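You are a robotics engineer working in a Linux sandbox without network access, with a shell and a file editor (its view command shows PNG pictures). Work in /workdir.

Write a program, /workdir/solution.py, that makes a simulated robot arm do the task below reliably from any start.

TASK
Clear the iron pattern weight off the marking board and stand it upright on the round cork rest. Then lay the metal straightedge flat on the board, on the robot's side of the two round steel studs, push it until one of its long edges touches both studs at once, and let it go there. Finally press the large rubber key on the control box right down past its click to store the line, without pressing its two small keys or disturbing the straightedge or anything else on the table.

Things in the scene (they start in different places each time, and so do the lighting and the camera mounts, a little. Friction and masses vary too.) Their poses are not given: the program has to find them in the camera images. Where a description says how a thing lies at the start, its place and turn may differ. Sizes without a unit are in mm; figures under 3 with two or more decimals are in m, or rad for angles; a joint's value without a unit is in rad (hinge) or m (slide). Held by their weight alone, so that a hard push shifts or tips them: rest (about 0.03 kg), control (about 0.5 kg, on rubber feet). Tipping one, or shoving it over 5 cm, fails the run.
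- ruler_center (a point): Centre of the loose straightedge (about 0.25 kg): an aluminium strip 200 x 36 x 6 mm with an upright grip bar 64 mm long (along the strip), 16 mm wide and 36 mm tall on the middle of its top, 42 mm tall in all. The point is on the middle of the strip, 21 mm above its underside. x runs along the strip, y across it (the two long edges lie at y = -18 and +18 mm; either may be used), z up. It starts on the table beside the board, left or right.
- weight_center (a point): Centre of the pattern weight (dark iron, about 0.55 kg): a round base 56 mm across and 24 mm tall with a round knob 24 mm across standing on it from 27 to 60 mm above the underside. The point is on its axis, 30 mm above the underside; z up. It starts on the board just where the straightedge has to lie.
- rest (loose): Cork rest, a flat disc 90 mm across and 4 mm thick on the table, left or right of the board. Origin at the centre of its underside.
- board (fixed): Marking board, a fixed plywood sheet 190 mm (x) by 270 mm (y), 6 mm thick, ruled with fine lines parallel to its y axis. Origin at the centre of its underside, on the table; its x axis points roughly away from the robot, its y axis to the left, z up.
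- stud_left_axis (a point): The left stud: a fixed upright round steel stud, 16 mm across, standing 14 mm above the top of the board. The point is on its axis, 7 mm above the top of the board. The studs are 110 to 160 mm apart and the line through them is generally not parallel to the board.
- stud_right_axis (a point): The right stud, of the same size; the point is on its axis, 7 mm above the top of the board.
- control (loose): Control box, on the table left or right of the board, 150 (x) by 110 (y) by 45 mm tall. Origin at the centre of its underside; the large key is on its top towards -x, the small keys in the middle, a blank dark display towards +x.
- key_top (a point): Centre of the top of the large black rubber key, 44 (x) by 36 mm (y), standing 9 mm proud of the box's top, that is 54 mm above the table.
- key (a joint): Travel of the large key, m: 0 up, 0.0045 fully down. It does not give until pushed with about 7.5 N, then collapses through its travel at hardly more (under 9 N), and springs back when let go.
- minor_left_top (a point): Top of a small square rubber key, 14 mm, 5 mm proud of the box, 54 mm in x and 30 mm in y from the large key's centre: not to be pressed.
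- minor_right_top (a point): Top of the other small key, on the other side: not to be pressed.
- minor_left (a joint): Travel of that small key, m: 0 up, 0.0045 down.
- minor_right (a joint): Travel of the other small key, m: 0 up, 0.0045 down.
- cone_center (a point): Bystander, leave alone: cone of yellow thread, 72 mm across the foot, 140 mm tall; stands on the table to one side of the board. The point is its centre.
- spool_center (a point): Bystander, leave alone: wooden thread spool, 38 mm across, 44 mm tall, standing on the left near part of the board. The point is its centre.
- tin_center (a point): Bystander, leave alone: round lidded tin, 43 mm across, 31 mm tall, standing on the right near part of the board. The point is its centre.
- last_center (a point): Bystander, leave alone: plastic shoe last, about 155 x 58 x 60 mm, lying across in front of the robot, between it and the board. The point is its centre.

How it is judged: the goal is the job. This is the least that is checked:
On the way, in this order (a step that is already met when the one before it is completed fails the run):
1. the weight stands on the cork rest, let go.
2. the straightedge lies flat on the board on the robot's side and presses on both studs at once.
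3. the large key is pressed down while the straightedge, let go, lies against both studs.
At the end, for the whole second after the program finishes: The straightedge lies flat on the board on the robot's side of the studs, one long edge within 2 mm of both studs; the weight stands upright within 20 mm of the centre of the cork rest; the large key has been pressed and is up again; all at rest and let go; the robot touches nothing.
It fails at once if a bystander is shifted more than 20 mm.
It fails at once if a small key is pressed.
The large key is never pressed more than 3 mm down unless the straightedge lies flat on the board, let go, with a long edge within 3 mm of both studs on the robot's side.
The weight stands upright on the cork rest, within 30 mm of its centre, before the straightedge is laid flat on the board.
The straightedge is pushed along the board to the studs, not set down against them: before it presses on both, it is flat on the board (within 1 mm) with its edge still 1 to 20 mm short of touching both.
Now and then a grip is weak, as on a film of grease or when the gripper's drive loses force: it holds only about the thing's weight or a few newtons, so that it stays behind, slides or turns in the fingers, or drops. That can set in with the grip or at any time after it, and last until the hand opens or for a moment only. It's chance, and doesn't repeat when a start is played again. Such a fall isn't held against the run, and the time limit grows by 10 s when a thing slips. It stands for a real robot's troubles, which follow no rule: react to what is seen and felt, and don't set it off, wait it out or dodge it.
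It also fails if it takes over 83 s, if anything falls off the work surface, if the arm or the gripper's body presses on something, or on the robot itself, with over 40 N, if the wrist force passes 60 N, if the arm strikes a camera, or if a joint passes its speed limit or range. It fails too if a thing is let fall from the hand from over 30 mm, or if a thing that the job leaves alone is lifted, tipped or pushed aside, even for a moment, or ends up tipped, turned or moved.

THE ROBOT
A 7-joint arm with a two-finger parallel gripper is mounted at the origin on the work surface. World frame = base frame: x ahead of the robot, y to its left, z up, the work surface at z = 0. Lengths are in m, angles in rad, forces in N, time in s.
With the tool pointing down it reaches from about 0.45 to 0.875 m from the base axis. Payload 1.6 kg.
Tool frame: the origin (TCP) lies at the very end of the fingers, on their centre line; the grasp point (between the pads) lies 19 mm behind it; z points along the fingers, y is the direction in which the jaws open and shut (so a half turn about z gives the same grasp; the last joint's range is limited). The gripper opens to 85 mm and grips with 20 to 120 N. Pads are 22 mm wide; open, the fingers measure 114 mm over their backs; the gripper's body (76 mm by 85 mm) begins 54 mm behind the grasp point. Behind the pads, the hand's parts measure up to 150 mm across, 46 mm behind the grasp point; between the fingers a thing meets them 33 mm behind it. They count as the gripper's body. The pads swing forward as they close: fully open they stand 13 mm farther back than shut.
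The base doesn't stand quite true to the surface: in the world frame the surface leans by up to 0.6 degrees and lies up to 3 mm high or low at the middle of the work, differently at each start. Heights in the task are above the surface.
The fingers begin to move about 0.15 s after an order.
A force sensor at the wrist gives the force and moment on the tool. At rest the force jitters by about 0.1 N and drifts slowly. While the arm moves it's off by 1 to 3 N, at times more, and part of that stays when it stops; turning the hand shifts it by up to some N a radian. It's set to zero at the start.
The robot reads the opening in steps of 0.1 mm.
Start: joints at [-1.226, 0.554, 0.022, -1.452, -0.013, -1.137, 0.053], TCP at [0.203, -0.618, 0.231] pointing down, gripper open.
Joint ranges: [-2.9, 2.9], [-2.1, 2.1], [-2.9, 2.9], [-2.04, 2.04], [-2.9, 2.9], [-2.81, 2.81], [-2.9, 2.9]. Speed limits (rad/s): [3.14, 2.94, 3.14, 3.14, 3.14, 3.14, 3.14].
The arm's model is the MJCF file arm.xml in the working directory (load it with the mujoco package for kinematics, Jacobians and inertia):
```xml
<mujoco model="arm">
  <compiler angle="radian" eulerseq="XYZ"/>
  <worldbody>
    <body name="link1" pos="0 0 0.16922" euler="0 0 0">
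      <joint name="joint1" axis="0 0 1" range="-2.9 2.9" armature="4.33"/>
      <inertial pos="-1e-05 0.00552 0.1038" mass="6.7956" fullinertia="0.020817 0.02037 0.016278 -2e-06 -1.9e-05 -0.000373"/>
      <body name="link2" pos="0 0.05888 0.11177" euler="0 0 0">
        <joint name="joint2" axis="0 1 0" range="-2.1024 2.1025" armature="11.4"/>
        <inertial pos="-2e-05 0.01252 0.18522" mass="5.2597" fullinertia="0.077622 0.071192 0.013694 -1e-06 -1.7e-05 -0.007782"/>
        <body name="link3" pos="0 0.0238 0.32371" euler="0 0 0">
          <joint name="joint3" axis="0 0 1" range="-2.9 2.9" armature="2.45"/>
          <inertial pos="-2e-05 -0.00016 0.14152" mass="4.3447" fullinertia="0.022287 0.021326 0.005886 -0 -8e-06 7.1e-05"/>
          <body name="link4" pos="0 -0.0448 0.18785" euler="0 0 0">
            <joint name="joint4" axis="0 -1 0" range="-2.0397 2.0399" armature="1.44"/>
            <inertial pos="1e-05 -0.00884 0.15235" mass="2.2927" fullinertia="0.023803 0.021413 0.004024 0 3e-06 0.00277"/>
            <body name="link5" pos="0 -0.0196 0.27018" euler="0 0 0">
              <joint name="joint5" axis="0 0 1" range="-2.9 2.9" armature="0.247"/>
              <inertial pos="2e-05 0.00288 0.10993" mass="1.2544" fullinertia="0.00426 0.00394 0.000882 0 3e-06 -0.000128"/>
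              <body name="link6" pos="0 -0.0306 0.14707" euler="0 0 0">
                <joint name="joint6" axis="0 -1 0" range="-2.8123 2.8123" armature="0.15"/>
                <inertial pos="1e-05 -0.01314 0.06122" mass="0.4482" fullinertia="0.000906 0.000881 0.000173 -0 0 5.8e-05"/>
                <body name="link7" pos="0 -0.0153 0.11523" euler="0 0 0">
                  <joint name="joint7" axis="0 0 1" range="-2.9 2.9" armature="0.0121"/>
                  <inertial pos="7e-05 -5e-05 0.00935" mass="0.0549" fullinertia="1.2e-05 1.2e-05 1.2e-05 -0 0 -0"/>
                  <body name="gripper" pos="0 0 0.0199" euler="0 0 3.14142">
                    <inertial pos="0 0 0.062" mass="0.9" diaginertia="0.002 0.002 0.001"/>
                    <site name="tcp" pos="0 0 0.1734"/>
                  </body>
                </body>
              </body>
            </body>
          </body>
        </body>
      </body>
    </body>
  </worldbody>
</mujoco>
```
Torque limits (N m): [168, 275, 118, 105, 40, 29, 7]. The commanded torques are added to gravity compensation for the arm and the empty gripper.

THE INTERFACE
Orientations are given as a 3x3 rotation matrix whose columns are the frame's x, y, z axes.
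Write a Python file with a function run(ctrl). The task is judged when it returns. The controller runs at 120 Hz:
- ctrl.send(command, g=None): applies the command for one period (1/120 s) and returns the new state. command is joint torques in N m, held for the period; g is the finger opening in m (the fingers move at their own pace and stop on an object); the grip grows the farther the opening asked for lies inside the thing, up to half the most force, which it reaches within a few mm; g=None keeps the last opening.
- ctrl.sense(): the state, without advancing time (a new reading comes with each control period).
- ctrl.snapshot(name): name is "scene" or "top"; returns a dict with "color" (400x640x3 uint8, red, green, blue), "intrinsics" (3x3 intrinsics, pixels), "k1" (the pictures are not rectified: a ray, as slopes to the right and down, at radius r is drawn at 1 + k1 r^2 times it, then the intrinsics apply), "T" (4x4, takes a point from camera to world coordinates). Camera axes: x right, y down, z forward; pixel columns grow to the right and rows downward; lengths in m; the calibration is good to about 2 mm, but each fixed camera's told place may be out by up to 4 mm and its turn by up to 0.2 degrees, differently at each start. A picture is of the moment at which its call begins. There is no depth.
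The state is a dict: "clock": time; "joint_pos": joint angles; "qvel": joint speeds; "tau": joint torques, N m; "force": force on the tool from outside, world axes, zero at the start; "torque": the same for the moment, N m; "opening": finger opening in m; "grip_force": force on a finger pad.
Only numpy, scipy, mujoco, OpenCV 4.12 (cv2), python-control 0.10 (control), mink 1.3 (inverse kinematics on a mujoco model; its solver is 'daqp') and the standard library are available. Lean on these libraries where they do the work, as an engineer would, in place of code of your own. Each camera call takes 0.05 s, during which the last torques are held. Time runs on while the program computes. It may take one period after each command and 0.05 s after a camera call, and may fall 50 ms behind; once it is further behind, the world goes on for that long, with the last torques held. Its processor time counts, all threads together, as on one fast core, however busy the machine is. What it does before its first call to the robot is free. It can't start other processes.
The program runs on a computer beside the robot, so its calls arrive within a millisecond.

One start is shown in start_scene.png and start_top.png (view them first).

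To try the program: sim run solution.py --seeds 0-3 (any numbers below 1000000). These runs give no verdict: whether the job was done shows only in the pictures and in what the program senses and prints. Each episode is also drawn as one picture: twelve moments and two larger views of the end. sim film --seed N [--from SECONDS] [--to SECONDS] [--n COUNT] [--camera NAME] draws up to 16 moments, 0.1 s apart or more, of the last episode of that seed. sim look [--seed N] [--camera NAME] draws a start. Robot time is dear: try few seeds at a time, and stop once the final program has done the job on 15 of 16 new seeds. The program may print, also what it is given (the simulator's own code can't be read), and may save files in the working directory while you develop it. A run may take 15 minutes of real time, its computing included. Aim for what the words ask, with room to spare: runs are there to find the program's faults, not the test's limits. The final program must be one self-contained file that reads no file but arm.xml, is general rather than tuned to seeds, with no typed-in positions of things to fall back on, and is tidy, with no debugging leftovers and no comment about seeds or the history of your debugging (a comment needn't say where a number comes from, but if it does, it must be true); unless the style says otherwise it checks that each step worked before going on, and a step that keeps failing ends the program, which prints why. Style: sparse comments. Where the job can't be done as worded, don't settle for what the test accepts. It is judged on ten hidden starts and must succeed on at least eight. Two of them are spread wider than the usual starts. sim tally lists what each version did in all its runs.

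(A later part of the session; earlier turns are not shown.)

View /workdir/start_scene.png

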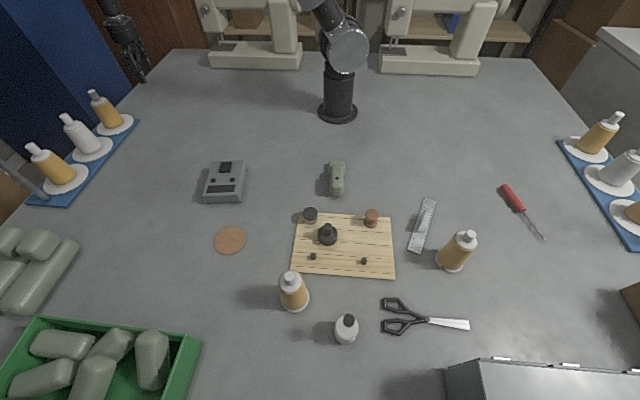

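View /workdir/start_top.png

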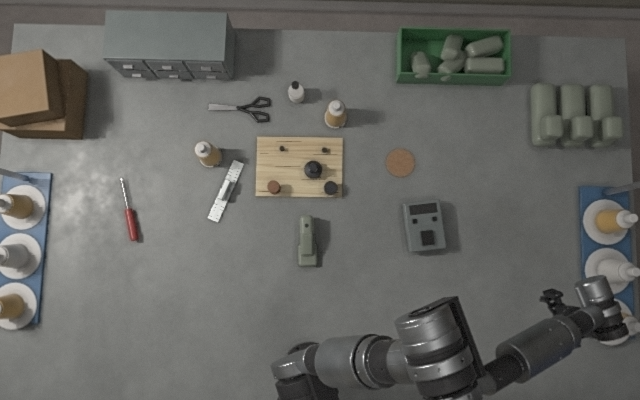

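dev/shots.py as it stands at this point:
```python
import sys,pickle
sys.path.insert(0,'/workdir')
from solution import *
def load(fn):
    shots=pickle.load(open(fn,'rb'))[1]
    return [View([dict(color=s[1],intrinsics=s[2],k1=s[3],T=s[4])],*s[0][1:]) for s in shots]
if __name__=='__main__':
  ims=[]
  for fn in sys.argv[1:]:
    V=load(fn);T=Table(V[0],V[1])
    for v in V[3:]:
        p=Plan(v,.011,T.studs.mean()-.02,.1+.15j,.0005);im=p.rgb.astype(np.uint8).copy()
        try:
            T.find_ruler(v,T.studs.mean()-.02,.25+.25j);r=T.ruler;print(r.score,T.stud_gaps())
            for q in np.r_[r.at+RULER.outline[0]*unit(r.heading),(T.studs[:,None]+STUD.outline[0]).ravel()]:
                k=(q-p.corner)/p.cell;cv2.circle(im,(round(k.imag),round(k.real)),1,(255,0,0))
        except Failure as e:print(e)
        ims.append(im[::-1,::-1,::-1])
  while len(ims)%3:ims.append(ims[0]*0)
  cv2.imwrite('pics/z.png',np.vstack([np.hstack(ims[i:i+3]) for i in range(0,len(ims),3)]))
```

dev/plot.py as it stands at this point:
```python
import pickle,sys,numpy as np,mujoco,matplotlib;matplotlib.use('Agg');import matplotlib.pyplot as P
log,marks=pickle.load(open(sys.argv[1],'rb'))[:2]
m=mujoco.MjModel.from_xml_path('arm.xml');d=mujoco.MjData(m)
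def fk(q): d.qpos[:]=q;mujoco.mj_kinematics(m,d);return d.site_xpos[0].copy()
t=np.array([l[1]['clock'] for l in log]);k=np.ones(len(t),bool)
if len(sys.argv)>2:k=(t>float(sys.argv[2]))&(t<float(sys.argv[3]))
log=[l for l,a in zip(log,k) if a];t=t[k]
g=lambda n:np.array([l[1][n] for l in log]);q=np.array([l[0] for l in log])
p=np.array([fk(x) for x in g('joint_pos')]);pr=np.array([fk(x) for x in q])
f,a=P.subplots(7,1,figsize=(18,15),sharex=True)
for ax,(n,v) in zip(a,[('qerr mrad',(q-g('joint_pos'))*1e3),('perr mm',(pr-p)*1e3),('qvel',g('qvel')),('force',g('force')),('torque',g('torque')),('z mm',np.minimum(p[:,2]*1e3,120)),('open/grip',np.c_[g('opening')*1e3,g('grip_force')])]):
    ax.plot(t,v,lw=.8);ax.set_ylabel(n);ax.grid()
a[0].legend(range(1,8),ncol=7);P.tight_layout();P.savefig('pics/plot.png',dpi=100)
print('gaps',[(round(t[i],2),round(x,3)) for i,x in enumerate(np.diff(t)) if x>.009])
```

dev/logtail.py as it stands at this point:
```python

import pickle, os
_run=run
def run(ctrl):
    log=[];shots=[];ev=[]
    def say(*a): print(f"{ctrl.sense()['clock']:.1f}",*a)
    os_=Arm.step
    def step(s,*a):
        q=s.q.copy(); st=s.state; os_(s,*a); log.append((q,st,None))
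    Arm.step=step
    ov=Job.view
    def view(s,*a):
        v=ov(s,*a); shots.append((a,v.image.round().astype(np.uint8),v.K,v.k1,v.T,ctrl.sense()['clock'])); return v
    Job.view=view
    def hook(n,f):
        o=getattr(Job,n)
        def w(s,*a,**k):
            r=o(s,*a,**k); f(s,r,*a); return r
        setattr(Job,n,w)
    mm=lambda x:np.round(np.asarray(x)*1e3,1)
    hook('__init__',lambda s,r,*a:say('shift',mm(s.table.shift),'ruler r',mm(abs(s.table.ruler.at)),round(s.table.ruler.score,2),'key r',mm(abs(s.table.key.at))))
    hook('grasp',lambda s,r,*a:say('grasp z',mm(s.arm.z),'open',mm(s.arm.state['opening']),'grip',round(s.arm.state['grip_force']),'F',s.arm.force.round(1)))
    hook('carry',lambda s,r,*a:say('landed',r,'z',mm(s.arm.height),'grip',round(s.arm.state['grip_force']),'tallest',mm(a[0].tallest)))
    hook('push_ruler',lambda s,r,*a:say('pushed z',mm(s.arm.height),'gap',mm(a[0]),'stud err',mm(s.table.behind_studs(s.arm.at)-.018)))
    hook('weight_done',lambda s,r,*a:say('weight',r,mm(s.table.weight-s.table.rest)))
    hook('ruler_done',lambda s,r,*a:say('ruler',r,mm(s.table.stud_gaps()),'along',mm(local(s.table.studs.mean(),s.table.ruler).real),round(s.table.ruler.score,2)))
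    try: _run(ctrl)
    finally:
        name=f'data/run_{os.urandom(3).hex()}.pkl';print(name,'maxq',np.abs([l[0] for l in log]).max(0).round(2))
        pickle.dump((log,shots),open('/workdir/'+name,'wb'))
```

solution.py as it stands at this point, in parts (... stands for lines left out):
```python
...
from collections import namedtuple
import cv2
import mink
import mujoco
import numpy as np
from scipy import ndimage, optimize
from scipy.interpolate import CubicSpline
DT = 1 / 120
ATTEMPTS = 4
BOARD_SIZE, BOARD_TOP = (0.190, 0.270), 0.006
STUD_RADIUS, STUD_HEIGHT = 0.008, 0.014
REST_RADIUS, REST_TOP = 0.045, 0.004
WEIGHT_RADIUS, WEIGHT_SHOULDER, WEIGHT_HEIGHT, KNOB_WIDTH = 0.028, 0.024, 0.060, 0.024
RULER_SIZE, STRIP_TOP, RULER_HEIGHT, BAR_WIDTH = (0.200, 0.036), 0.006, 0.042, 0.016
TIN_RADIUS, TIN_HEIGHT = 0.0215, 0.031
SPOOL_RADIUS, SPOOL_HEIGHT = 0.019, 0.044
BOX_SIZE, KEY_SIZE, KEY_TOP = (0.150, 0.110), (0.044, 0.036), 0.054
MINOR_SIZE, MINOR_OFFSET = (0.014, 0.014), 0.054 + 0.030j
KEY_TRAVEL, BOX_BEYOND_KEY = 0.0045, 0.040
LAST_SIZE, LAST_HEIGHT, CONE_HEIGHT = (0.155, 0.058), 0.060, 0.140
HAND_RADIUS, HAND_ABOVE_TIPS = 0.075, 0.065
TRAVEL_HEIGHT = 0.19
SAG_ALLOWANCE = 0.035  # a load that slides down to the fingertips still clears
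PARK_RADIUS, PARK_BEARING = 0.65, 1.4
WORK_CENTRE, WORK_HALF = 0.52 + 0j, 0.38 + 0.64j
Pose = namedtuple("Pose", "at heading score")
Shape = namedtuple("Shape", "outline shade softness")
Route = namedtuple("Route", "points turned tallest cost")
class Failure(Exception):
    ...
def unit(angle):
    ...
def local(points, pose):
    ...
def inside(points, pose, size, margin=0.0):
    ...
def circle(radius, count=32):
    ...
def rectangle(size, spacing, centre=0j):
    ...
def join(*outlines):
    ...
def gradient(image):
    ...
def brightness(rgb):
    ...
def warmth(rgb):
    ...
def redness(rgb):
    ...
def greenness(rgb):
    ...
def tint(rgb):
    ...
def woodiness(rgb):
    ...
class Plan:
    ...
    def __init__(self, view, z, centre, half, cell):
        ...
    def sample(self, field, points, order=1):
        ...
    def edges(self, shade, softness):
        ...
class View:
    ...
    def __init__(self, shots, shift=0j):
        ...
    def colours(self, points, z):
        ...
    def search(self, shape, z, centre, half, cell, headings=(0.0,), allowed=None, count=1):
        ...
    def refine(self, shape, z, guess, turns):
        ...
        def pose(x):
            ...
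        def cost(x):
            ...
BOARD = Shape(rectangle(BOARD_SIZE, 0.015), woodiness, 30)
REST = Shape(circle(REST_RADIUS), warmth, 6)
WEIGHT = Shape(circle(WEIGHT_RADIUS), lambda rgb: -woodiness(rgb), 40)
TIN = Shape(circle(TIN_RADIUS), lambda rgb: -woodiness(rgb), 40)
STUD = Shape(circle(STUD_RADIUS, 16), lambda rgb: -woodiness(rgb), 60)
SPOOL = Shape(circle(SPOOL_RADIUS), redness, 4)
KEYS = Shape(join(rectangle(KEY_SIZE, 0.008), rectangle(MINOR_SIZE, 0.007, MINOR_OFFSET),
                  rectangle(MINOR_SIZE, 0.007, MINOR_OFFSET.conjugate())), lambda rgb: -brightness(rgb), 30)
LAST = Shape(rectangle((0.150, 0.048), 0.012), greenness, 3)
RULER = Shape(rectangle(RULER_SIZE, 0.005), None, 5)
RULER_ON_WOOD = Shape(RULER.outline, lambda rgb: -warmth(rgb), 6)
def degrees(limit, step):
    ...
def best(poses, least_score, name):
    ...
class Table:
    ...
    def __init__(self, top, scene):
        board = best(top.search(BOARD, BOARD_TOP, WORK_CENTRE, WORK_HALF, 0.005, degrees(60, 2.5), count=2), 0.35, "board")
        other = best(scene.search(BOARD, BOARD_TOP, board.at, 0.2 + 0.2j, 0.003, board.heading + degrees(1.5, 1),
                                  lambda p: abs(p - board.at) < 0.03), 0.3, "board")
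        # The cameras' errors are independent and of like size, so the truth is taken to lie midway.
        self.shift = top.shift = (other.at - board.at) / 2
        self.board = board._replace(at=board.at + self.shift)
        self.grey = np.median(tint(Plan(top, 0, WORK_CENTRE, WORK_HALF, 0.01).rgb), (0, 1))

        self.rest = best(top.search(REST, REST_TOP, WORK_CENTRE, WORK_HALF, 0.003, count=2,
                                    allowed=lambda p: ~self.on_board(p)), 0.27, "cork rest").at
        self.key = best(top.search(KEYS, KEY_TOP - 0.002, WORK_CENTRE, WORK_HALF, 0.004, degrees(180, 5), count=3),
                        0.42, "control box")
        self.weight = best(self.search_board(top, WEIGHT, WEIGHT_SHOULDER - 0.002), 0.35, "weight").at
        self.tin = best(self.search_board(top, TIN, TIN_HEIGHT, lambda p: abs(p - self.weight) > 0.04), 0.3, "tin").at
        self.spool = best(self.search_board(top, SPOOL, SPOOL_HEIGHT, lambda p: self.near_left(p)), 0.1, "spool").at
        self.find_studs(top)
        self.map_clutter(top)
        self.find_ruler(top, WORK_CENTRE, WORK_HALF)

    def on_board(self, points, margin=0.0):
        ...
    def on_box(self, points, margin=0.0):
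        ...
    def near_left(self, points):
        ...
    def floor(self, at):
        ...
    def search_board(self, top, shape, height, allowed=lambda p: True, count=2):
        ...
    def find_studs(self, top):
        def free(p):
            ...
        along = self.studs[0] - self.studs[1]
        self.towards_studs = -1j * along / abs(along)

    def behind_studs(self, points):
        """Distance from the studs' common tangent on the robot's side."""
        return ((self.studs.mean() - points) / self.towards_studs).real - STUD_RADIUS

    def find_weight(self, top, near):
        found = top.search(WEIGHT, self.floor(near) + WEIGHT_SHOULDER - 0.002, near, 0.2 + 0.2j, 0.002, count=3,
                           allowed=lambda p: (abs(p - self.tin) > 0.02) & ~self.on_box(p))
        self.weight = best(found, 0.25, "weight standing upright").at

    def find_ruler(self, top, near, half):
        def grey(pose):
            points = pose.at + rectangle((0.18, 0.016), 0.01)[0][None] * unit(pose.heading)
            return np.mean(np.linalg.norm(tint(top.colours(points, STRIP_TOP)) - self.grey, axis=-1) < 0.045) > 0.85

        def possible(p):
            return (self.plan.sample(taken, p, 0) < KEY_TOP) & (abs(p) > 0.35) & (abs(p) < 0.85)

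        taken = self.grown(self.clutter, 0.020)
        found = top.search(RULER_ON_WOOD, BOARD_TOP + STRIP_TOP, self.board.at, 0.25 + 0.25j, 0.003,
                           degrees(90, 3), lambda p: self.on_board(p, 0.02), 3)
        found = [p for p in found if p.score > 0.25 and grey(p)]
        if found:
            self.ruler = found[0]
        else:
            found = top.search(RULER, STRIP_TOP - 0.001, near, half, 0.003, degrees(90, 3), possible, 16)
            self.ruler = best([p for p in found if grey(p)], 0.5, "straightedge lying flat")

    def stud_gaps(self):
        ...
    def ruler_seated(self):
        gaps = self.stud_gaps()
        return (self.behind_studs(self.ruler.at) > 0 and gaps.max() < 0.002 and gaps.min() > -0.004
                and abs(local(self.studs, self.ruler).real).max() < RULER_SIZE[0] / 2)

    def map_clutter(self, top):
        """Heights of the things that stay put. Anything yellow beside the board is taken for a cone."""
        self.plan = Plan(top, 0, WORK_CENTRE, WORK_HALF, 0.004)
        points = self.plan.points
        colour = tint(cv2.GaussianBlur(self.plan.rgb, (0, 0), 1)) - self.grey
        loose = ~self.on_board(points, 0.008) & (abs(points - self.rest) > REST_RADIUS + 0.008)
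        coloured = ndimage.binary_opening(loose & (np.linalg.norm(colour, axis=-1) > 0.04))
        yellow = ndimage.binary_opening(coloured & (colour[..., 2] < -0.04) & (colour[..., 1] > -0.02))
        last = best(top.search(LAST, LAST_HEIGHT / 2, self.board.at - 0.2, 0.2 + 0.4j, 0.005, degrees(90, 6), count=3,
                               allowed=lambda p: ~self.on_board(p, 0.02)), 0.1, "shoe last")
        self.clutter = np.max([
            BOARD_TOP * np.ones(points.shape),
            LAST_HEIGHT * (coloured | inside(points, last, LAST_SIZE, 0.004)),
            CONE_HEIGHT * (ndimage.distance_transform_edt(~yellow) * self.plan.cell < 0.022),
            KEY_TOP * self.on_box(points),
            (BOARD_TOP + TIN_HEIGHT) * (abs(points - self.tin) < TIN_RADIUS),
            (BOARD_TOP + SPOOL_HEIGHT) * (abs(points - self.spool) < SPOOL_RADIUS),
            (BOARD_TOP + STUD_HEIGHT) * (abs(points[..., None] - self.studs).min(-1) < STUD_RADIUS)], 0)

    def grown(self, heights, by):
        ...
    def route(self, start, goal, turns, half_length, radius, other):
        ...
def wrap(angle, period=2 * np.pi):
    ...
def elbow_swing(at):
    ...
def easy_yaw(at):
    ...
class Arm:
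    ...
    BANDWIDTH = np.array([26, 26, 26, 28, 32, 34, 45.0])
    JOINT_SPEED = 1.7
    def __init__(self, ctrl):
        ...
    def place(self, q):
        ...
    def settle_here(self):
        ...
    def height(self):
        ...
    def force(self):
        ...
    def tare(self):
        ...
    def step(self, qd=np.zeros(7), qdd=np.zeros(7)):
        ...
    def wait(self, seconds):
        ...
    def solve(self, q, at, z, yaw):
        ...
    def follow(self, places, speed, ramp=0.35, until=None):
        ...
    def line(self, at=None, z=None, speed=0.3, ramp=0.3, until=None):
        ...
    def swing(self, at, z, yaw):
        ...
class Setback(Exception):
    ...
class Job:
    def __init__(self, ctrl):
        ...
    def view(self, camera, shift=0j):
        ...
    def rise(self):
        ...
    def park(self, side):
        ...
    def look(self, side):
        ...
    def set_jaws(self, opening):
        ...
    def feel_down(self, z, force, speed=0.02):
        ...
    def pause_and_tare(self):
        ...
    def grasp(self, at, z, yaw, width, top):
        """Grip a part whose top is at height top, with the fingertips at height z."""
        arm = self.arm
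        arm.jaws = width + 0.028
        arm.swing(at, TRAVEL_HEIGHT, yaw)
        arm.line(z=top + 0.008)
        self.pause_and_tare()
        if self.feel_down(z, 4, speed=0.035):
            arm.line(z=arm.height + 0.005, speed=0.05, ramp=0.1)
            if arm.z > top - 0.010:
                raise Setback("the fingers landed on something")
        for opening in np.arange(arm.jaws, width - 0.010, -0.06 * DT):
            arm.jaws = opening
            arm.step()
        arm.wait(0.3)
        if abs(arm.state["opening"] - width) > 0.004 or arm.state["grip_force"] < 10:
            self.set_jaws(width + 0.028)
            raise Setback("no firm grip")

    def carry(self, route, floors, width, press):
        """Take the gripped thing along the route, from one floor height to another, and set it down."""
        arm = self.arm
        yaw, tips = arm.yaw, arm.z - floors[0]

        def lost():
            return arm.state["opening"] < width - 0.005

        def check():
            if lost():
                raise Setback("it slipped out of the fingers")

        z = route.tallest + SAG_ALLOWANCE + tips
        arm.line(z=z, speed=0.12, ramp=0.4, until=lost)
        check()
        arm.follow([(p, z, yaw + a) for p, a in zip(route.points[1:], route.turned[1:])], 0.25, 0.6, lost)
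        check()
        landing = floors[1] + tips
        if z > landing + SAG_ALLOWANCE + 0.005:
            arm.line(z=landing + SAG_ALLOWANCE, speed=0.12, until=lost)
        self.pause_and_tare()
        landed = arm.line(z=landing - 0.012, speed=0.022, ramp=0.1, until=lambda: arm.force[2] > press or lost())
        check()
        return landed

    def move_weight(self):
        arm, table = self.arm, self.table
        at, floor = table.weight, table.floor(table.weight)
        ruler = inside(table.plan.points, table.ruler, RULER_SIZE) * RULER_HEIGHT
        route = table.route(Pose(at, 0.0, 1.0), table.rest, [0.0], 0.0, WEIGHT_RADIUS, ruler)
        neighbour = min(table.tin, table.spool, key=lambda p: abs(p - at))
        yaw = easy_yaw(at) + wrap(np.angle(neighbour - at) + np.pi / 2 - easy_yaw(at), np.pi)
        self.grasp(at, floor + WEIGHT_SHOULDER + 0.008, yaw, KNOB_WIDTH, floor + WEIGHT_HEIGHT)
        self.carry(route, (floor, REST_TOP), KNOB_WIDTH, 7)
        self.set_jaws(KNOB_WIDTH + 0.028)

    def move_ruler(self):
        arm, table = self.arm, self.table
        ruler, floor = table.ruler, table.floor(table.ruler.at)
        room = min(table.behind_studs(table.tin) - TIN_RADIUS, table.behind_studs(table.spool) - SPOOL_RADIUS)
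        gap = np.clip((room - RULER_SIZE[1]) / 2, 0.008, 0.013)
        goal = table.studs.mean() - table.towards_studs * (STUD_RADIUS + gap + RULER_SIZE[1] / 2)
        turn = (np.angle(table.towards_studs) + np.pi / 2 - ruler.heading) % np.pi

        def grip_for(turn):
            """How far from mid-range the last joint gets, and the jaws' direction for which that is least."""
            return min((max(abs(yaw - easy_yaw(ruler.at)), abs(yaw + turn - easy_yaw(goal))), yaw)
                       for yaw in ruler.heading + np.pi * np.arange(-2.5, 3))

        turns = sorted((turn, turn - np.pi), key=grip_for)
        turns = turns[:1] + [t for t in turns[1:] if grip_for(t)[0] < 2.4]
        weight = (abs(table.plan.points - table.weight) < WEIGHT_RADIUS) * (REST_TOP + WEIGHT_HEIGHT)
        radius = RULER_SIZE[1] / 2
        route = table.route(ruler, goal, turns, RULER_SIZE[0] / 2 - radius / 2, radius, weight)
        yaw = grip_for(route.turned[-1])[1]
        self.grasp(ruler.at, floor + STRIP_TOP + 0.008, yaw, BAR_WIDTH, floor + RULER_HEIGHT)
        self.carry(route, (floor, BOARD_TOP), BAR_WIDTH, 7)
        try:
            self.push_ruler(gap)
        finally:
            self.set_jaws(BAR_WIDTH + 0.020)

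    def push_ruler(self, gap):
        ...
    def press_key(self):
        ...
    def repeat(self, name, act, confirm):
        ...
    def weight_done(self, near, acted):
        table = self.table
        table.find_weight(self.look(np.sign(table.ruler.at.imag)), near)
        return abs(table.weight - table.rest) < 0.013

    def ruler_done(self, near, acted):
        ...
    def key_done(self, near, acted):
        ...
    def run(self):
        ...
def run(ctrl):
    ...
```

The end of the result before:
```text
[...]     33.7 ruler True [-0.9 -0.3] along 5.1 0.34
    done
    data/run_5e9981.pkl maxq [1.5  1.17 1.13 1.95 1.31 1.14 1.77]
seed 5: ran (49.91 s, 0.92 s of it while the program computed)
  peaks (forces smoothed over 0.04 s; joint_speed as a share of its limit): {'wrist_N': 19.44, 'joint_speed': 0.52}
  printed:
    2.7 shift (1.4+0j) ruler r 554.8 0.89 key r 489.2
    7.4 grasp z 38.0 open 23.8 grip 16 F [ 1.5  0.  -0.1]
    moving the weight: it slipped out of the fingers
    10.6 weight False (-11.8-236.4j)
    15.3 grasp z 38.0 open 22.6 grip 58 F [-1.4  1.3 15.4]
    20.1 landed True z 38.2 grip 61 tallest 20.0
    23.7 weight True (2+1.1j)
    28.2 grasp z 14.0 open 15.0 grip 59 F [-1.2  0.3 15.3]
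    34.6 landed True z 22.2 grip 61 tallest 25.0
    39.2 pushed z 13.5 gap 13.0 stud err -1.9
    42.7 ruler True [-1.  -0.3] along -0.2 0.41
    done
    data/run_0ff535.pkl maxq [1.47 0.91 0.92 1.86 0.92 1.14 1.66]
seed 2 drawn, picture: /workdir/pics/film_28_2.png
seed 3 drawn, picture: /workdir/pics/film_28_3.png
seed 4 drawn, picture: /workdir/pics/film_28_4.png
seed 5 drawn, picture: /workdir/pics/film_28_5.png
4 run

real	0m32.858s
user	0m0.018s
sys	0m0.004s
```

```bash
cd /workdir; python dev/shots.py data/run_67ff8a.pkl data/run_108b55.pkl data/run_5e9981.pkl; python dev/plot.py data/run_67ff8a.pkl 36 41; cp pics/plot.png pics/plot2.png; python dev/plot.py data/run_0ff535.pkl 6 9
```

View /workdir/pics/z.png

View /workdir/pics/plot2.png

View /workdir/pics/plot.png

View /workdir/pics/film_28_4.png

```text
0.31113751022777697 [-0.00301312 -0.00236583]
0.35334305738619914 [-0.00072673 -0.00063621]
0.33531044776841934 [-0.00093919 -0.00016899]
gaps []
gaps []
```

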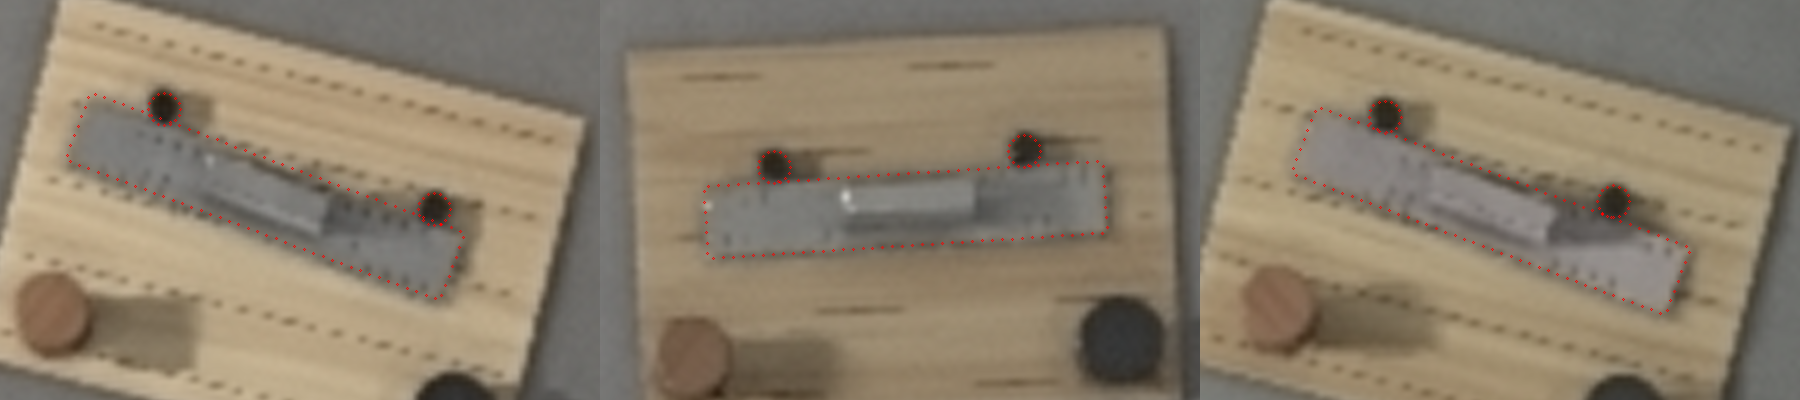

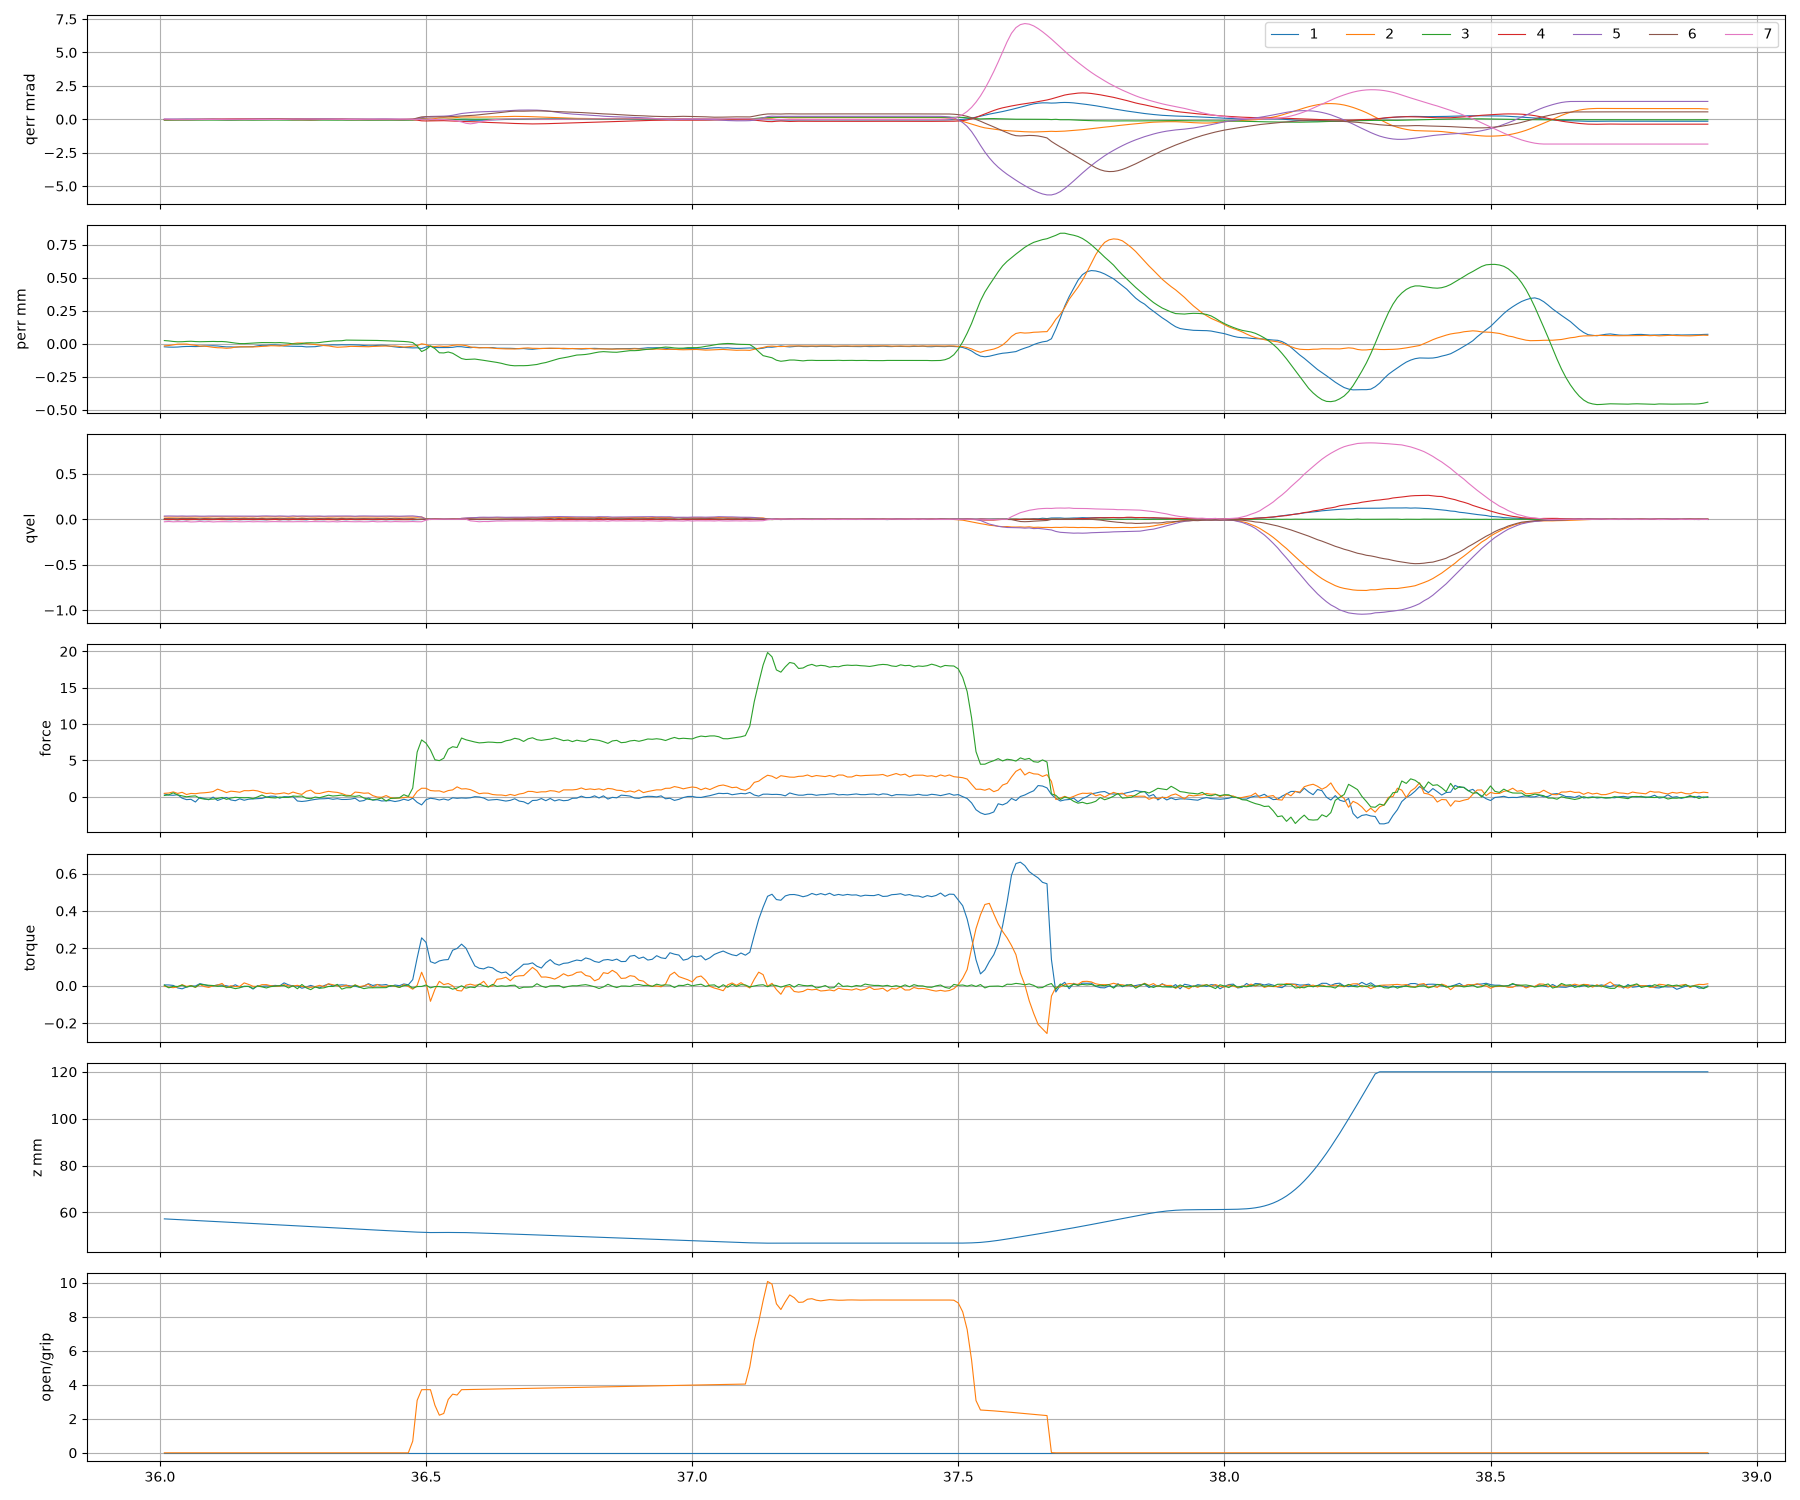

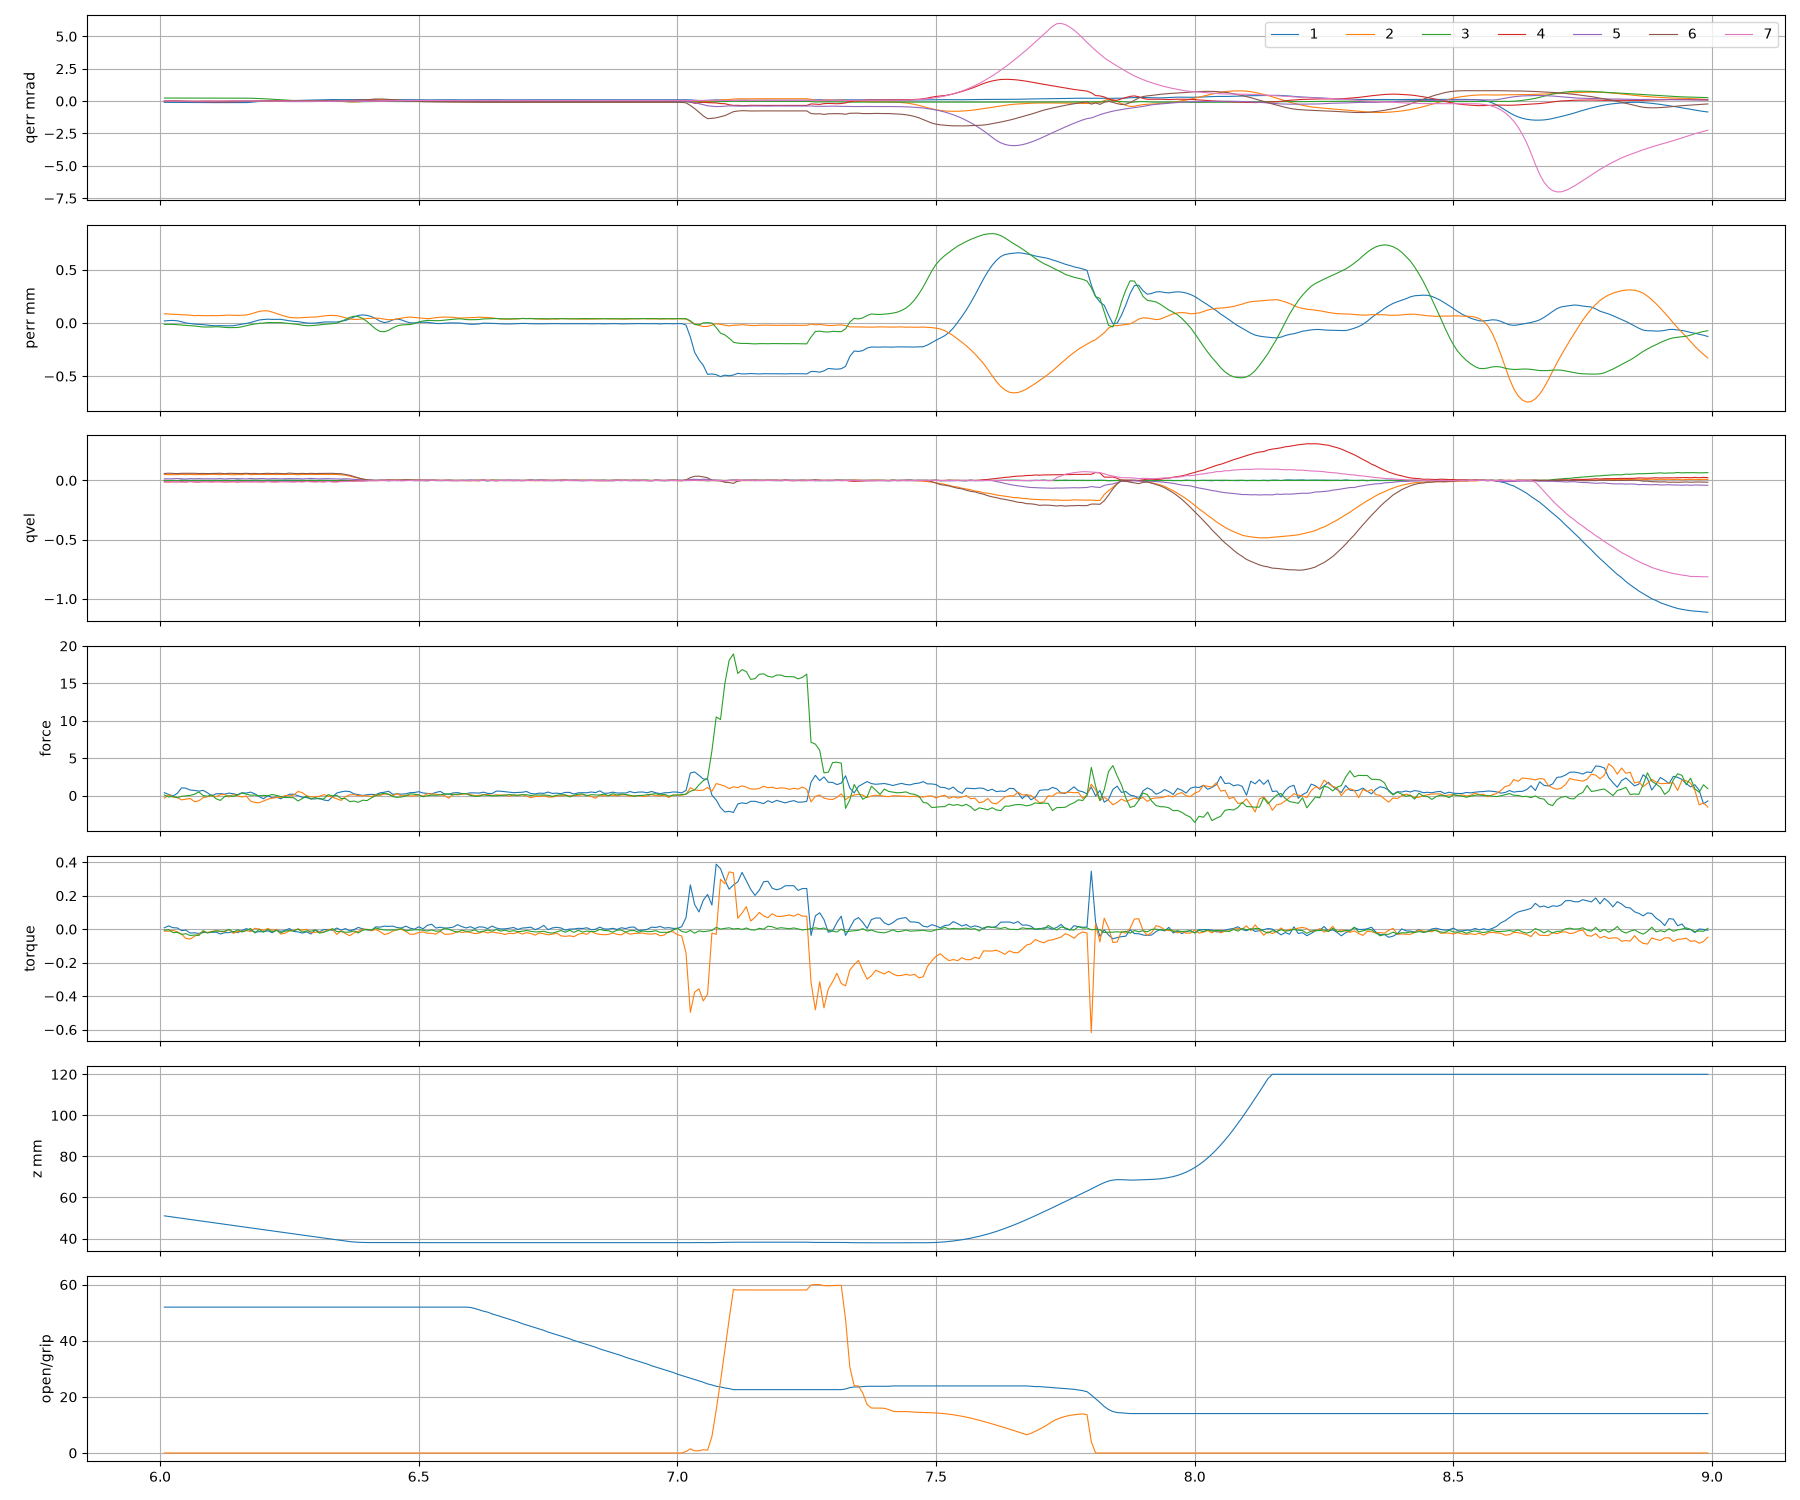

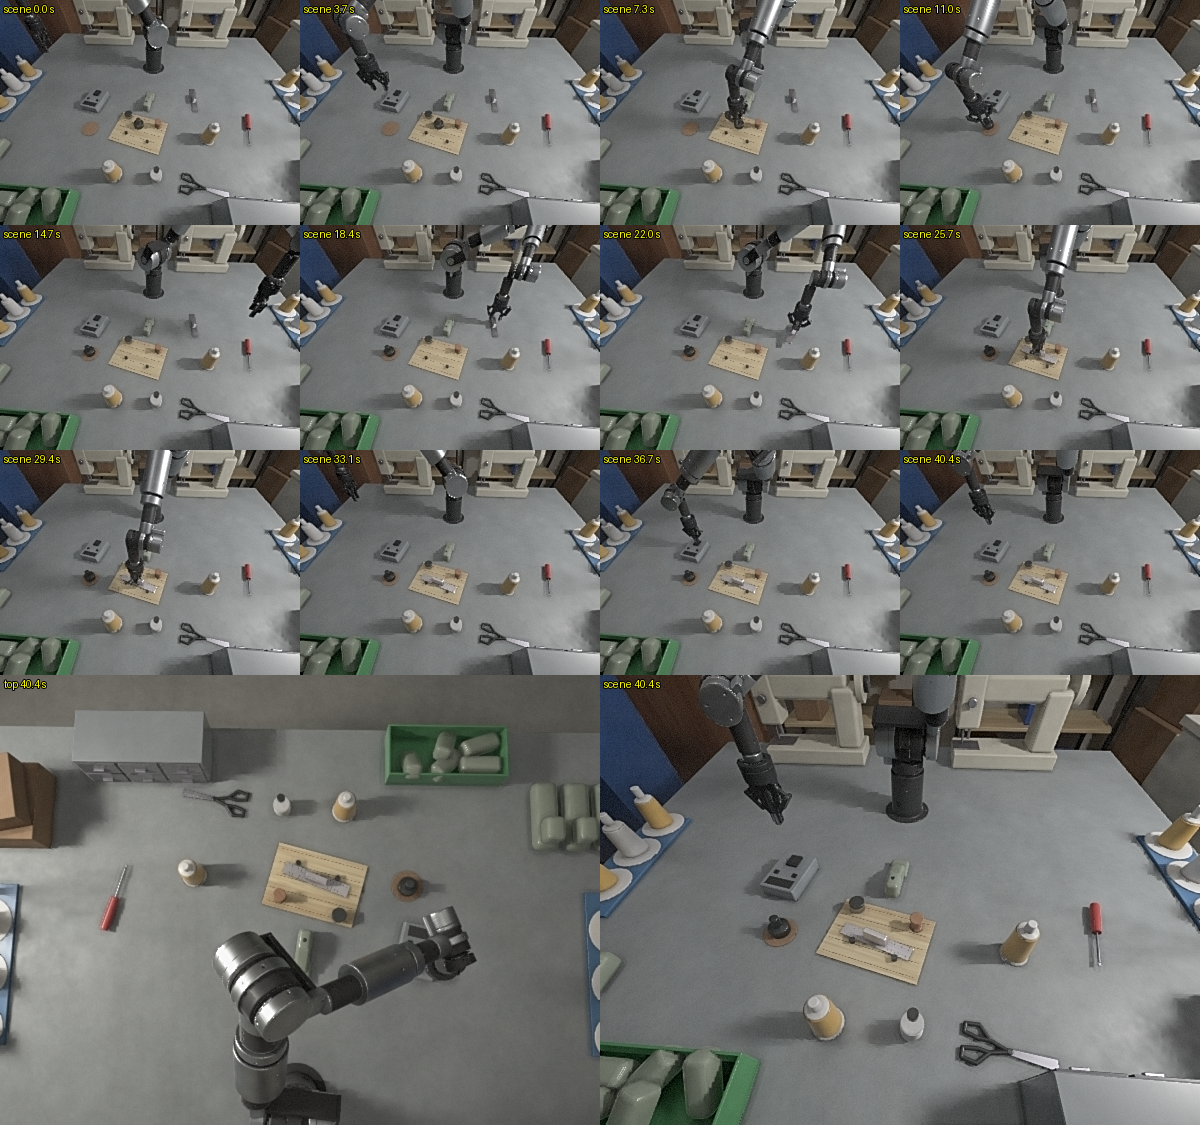

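```bash
cd /workdir; python - <<'E'
s=open('solution.py').read()
def rep(a,b):
    global s
    assert s.count(a)==1,a
    s=s.replace(a,b)
rep("gaps.max() < 0.002 and gaps.min() > -0.004","gaps.max() < 0.002 and gaps.min() > -0.005")
rep("lambda p: self.on_board(p, 0.02), 3)","lambda p: self.on_board(p, -0.010), 3)")
rep("p.score > 0.25 and grey(p)","p.score > 0.15 and grey(p)")
rep('lambda p: self.near_left(p)), 0.1, "spool")','self.near_left), 0.08, "spool")')
rep('0.1, "shoe last"','0.08, "shoe last"')
rep('''        self.rest = best(top.search(REST, REST_TOP, WORK_CENTRE, WORK_HALF, 0.003, count=2,
                                    allowed=lambda p: ~self.on_board(p)), 0.27, "cork rest").at
''','''        self.find_rest(top, WORK_CENTRE, WORK_HALF)
''')
a=s.index("    def find_weight");b=s.index("    def find_ruler")
s=s[:a]+'''    def find_rest(self, top, near, half):
        found = top.search(REST, REST_TOP, near, half, 0.003, allowed=lambda p: ~self.on_board(p), count=2)
        self.rest = best(found, 0.15, "cork rest").at

    def find_weight(self, top, near):
        found = top.search(WEIGHT, self.floor(near) + WEIGHT_SHOULDER - 0.002, near, 0.16 + 0.16j, 0.002, count=3,
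                           allowed=lambda p: (abs(p - self.tin) > 0.03) & ~self.on_box(p))
        self.weight = best(found, 0.15, "weight standing upright").at

'''+s[b:]
rep('arm.state["grip_force"] < 10','arm.state["grip_force"] < 30')
a=s.index("    def carry(");b=s.index("    def move_weight")
s=s[:a]+'''    def carry(self, route, floors, width):
        """Take the gripped thing along the route, from one floor height to another, and set it down."""
        arm = self.arm
        yaw, tips = arm.yaw, arm.z - floors[0]
        z, landing = route.tallest + SAG_ALLOWANCE + tips, floors[1] + tips

        def move(motion, *args, until=lambda: False, **options):
            def lost():
                return arm.state["opening"] < width - 0.005

            stopped = motion(*args, until=lambda: lost() or until(), **options)
            if lost():
                raise Setback("it slipped out of the fingers")
            return stopped

        def lower(to, force):
            return move(arm.line, z=to, speed=0.022, ramp=0.1, until=lambda: arm.force[2] > force)

        move(arm.line, z=z, speed=0.12, ramp=0.4)
        self.pause_and_tare()
        places = [(p, z, yaw + a) for p, a in zip(route.points[1:], route.turned[1:])]
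        if move(arm.follow, places, 0.25, 0.6, until=lambda: np.linalg.norm(arm.force) > 14):
            passed = abs(route.points - arm.at).argmin()
            move(arm.line, at=route.points[max(passed - 2, 0)], speed=0.05)
            self.pause_and_tare()
            lower(tips - 0.010, 8)
            self.set_jaws(width + 0.020)
            raise Setback("it hung low and caught on something")
        self.pause_and_tare()
        if z > landing + SAG_ALLOWANCE + 0.005:
            move(arm.line, z=landing + SAG_ALLOWANCE, speed=0.06, until=lambda: arm.force[2] > 7)
        lower(landing - 0.012, 7)
        if arm.height > landing + 0.006:
            lower(landing - 0.012, 20)  # levels a load that has tilted in the fingers

'''+s[b:]
rep("KNOB_WIDTH, 7)","KNOB_WIDTH)");rep("BAR_WIDTH, 7)","BAR_WIDTH)")
rep('''        table.find_weight(self.look(np.sign(table.ruler.at.imag)), near)
''','''        top = self.look(np.sign(table.ruler.at.imag))
        table.find_rest(top, table.rest, 0.1 + 0.1j)
        table.find_weight(top, near)
''')
open('solution.py','w').write(s)
E
cat > dev/inject.py <<'E'

PLAN=__PLAN__
_carry=Job.carry; _step=Arm.step; _grasp=Job.grasp; J={'t':None}
def carry(s,route,floors,width):
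    k='w' if width>.02 else 'r'
    if PLAN.get(k):
        frac,dur=PLAN[k].pop(0); J.update(t=None,p=route.points[int(frac*24)],dur=dur,w=width,on=True)
    try: return _carry(s,route,floors,width)
    finally: J['on']=False
def step(s,*a):
    keep=s.jaws
    if J.get('on'):
        if J['t'] is None and abs(s.place(s.q)[0]-J['p'])<.02: J['t']=s.state['clock']; print('inject',J['t'])
        if J['t'] is not None and s.state['clock']<J['t']+J['dur']: s.jaws=J['w']+.001
    _step(s,*a); s.jaws=keep
Job.carry=carry;Arm.step=step
E
sed -i "s/mm(s.table.weight-s.table.rest)))/mm(s.table.weight-s.table.rest)))\n    ob=best\n    def b(p,l,n):\n        if n[:4] in('weig','cork') and p: print('   ',n,[round(x.score,2) for x in p])\n        return ob(p,l,n)\n    globals()['best']=b/" dev/logtail.py
inj(){ (cat solution.py; sed "s/__PLAN__/$1/" dev/inject.py; cat dev/logtail.py) > dev/injected.py; sim run dev/injected.py --seeds $2; }
inj "{'w':[(.55,.3)],'r':[(.6,.3)]}" 10-13
```

```text
seed 10: ran (60.18 s, 1.24 s of it while the program computed)
  peaks (forces smoothed over 0.04 s; joint_speed as a share of its limit): {'wrist_N': 17.78, 'joint_speed': 0.51}
  printed:
        cork rest [np.float64(0.38), np.float64(0.2)]
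        weight [np.float64(0.51), np.float64(0.27)]
    2.7 shift (1.1+1.7j) ruler r 503.1 0.8 key r 555.2
    7.3 grasp z 38.0 open 22.7 grip 58 F [-0.8  1.6 13.4]
    inject 9.1833
    moving the weight: it slipped out of the fingers
        cork rest [np.float64(0.38), np.float64(0.0)]
        weight standing upright [np.float64(0.38), np.float64(0.22), np.float64(0.22)]
    12.4 weight False (19-95.4j)
    17.0 grasp z 32.0 open 22.7 grip 58 F [-0.4 -1.  14.2]
    20.8 landed None z 36.7 grip 62 tallest 6.0
        cork rest [np.float64(0.34), np.float64(0.07)]
        weight standing upright [np.float64(0.46), np.float64(0.17), np.float64(0.11)]
    23.9 weight True (-2.1+1.1j)
    28.2 grasp z 14.0 open 15.2 grip 59 F [-1.5 -0.3 15.3]
    inject 31.3167
    laying the straightedge: it slipped out of the fingers
    35.1 ruler False [ 31.  130.1] along 211.9 0.75
    40.2 grasp z 14.0 open 15.2 grip 59 F [-0.2  0.5  4.4]
    46.0 landed None z 17.3 grip 60 tallest 20.0
    49.9 pushed z 15.5 gap 13.0 stud err -1.9
    53.1 ruler True [-1.2 -0.4] along -0.1 0.36
    done
    data/run_3a4725.pkl maxq [1.47 0.95 0.86 1.83 0.94 1.14 1.61]
seed 11: ran (55.73 s, 2.07 s of it while the program computed)
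  peaks (forces smoothed over 0.04 s; joint_speed as a share of its limit): {'wrist_N': 19.48, 'joint_speed': 0.45}
  printed:
        cork rest [np.float64(0.43), np.float64(0.19)]
        weight [np.float64(0.53), np.float64(0.26)]
    2.7 shift (2.6+0.2j) ruler r 529.7 0.86 key r 531.6
    7.3 grasp z 38.0 open 22.6 grip 58 F [-1.1  0.8 19.5]
    inject 9.25
    moving the weight: it slipped out of the fingers
        cork rest [np.float64(0.43), np.float64(0.02)]
        weight standing upright [np.float64(0.5), np.float64(0.29), np.float64(0.2)]
    12.4 weight False (-0.1-72.4j)
    17.0 grasp z 32.0 open 22.4 grip 58 F [-1.9  1.2 15.3]
    20.8 landed None z 36.0 grip 61 tallest 6.0
        cork rest [np.float64(0.41), np.float64(0.06)]
        weight standing upright [np.float64(0.48), np.float64(0.23), np.float64(0.12)]
    23.9 weight True (-1.5+0.7j)
    28.1 grasp z 14.0 open 14.9 grip 59 F [-1.8 -1.3 14.3]
    inject 30.8667
    laying the straightedge: it slipped out of the fingers
    34.5 ruler False [ 4.3 18.3] along 152.8 0.79
    laying the straightedge: the fingers landed on something
    41.1 ruler False [ 4.2 18.3] along 152.0 0.8
    laying the straightedge: the fingers landed on something
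    47.7 ruler False [ 4.3 18.3] along 153.0 0.8
    laying the straightedge: the fingers landed on something
    54.3 ruler False [ 4.2 18.4] along 152.2 0.79
    stopped: laying the straightedge failed 4 times
    data/run_fc0e76.pkl maxq [1.47 0.9  0.88 1.84 0.87 1.14 1.64]
seed 12: ran (59.21 s, 1.24 s of it while the program computed)
  peaks (forces smoothed over 0.04 s; joint_speed as a share of its limit): {'wrist_N': 17.38, 'joint_speed': 0.49}
  printed:
        cork rest [np.float64(0.41), np.float64(0.18)]
        weight [np.float64(0.56), np.float64(0.25)]
    2.7 shift (0.5-1.4j) ruler r 431.8 0.86 key r 590.1
    7.6 grasp z 38.0 open 22.8 grip 58 F [-2.9 -1.8 15.7]
    inject 9.4917
    moving the weight: it slipped out of the fingers
        cork rest [np.float64(0.4), np.float64(0.01)]
        weight standing upright [np.float64(0.49), np.float64(0.25), np.float64(0.19)]
    12.7 weight False (16.7+120.4j)
    17.4 grasp z 32.0 open 22.8 grip 58 F [-1.8  0.9 15.4]
    21.3 landed None z 36.7 grip 61 tallest 6.0
        cork rest [np.float64(0.37), np.float64(0.06)]
        weight standing upright [np.float64(0.55), np.float64(0.16), np.float64(0.15)]
    24.4 weight True (-0.3+1.2j)
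    29.2 grasp z 14.0 open 15.1 grip 58 F [ 0.6  0.7 10.1]
    inject 31.4833
    laying the straightedge: it slipped out of the fingers
    35.2 ruler False [-19.4  -2.7] along 177.9 0.66
    40.2 grasp z 14.0 open 15.2 grip 59 F [-0.1 -0.4  7.7]
    45.0 landed None z 18.5 grip 60 tallest 20.0
    48.8 pushed z 16.3 gap 13.0 stud err 0.1
    52.0 ruler True [-1.5 -0.5] along -5.8 0.37
    done
    data/run_422e56.pkl maxq [1.47 1.18 1.14 1.95 1.32 1.14 2.06]
seed 13: ran (58.18 s, 1.1 s of it while the program computed)
  peaks (forces smoothed over 0.04 s; joint_speed as a share of its limit): {'wrist_N': 19.47, 'joint_speed': 0.52}
  printed:
        cork rest [np.float64(0.39), np.float64(0.18)]
        weight [np.float64(0.52), np.float64(0.22)]
    2.7 shift (-2.6-0.3j) ruler r 509.6 0.91 key r 438.1
    7.5 grasp z 38.0 open 22.7 grip 58 F [-1.4  2.2 17.9]
    inject 9.5083
    moving the weight: it slipped out of the fingers
        cork rest [np.float64(0.39), np.float64(0.02)]
        weight standing upright [np.float64(0.41), np.float64(0.19), np.float64(0.17)]
    12.5 weight False (-25.7+128.5j)
    16.9 grasp z 32.0 open 22.7 grip 58 F [-1.1  2.2 19.7]
    21.1 landed None z 35.7 grip 61 tallest 6.0
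        cork rest [np.float64(0.37), np.float64(0.06)]
        weight standing upright [np.float64(0.48), np.float64(0.13), np.float64(0.11)]
    24.0 weight True (-0.9+1.3j)
    28.5 grasp z 14.0 open 15.1 grip 59 F [ 0.8  2.4 15.2]
    inject 30.6583
    laying the straightedge: it slipped out of the fingers
    34.2 ruler False [-13.8   0.2] along 120.4 0.22
    39.4 grasp z 20.0 open 15.0 grip 59 F [-0.9 -0.7  4.3]
    43.8 landed None z 19.8 grip 61 tallest 20.0
    47.9 pushed z 15.3 gap 13.0 stud err -0.7
    51.2 ruler True [-0.8 -0.7] along 0.3 0.33
    done
    data/run_3bf8c3.pkl maxq [1.53 1.05 1.11 1.93 1.17 1.14 1.5 ]
seed 10 drawn, picture: /workdir/pics/film_32_10.png
seed 11 drawn, picture: /workdir/pics/film_32_11.png
seed 12 drawn, picture: /workdir/pics/film_32_12.png
seed 13 drawn, picture: /workdir/pics/film_32_13.png
4 run
```

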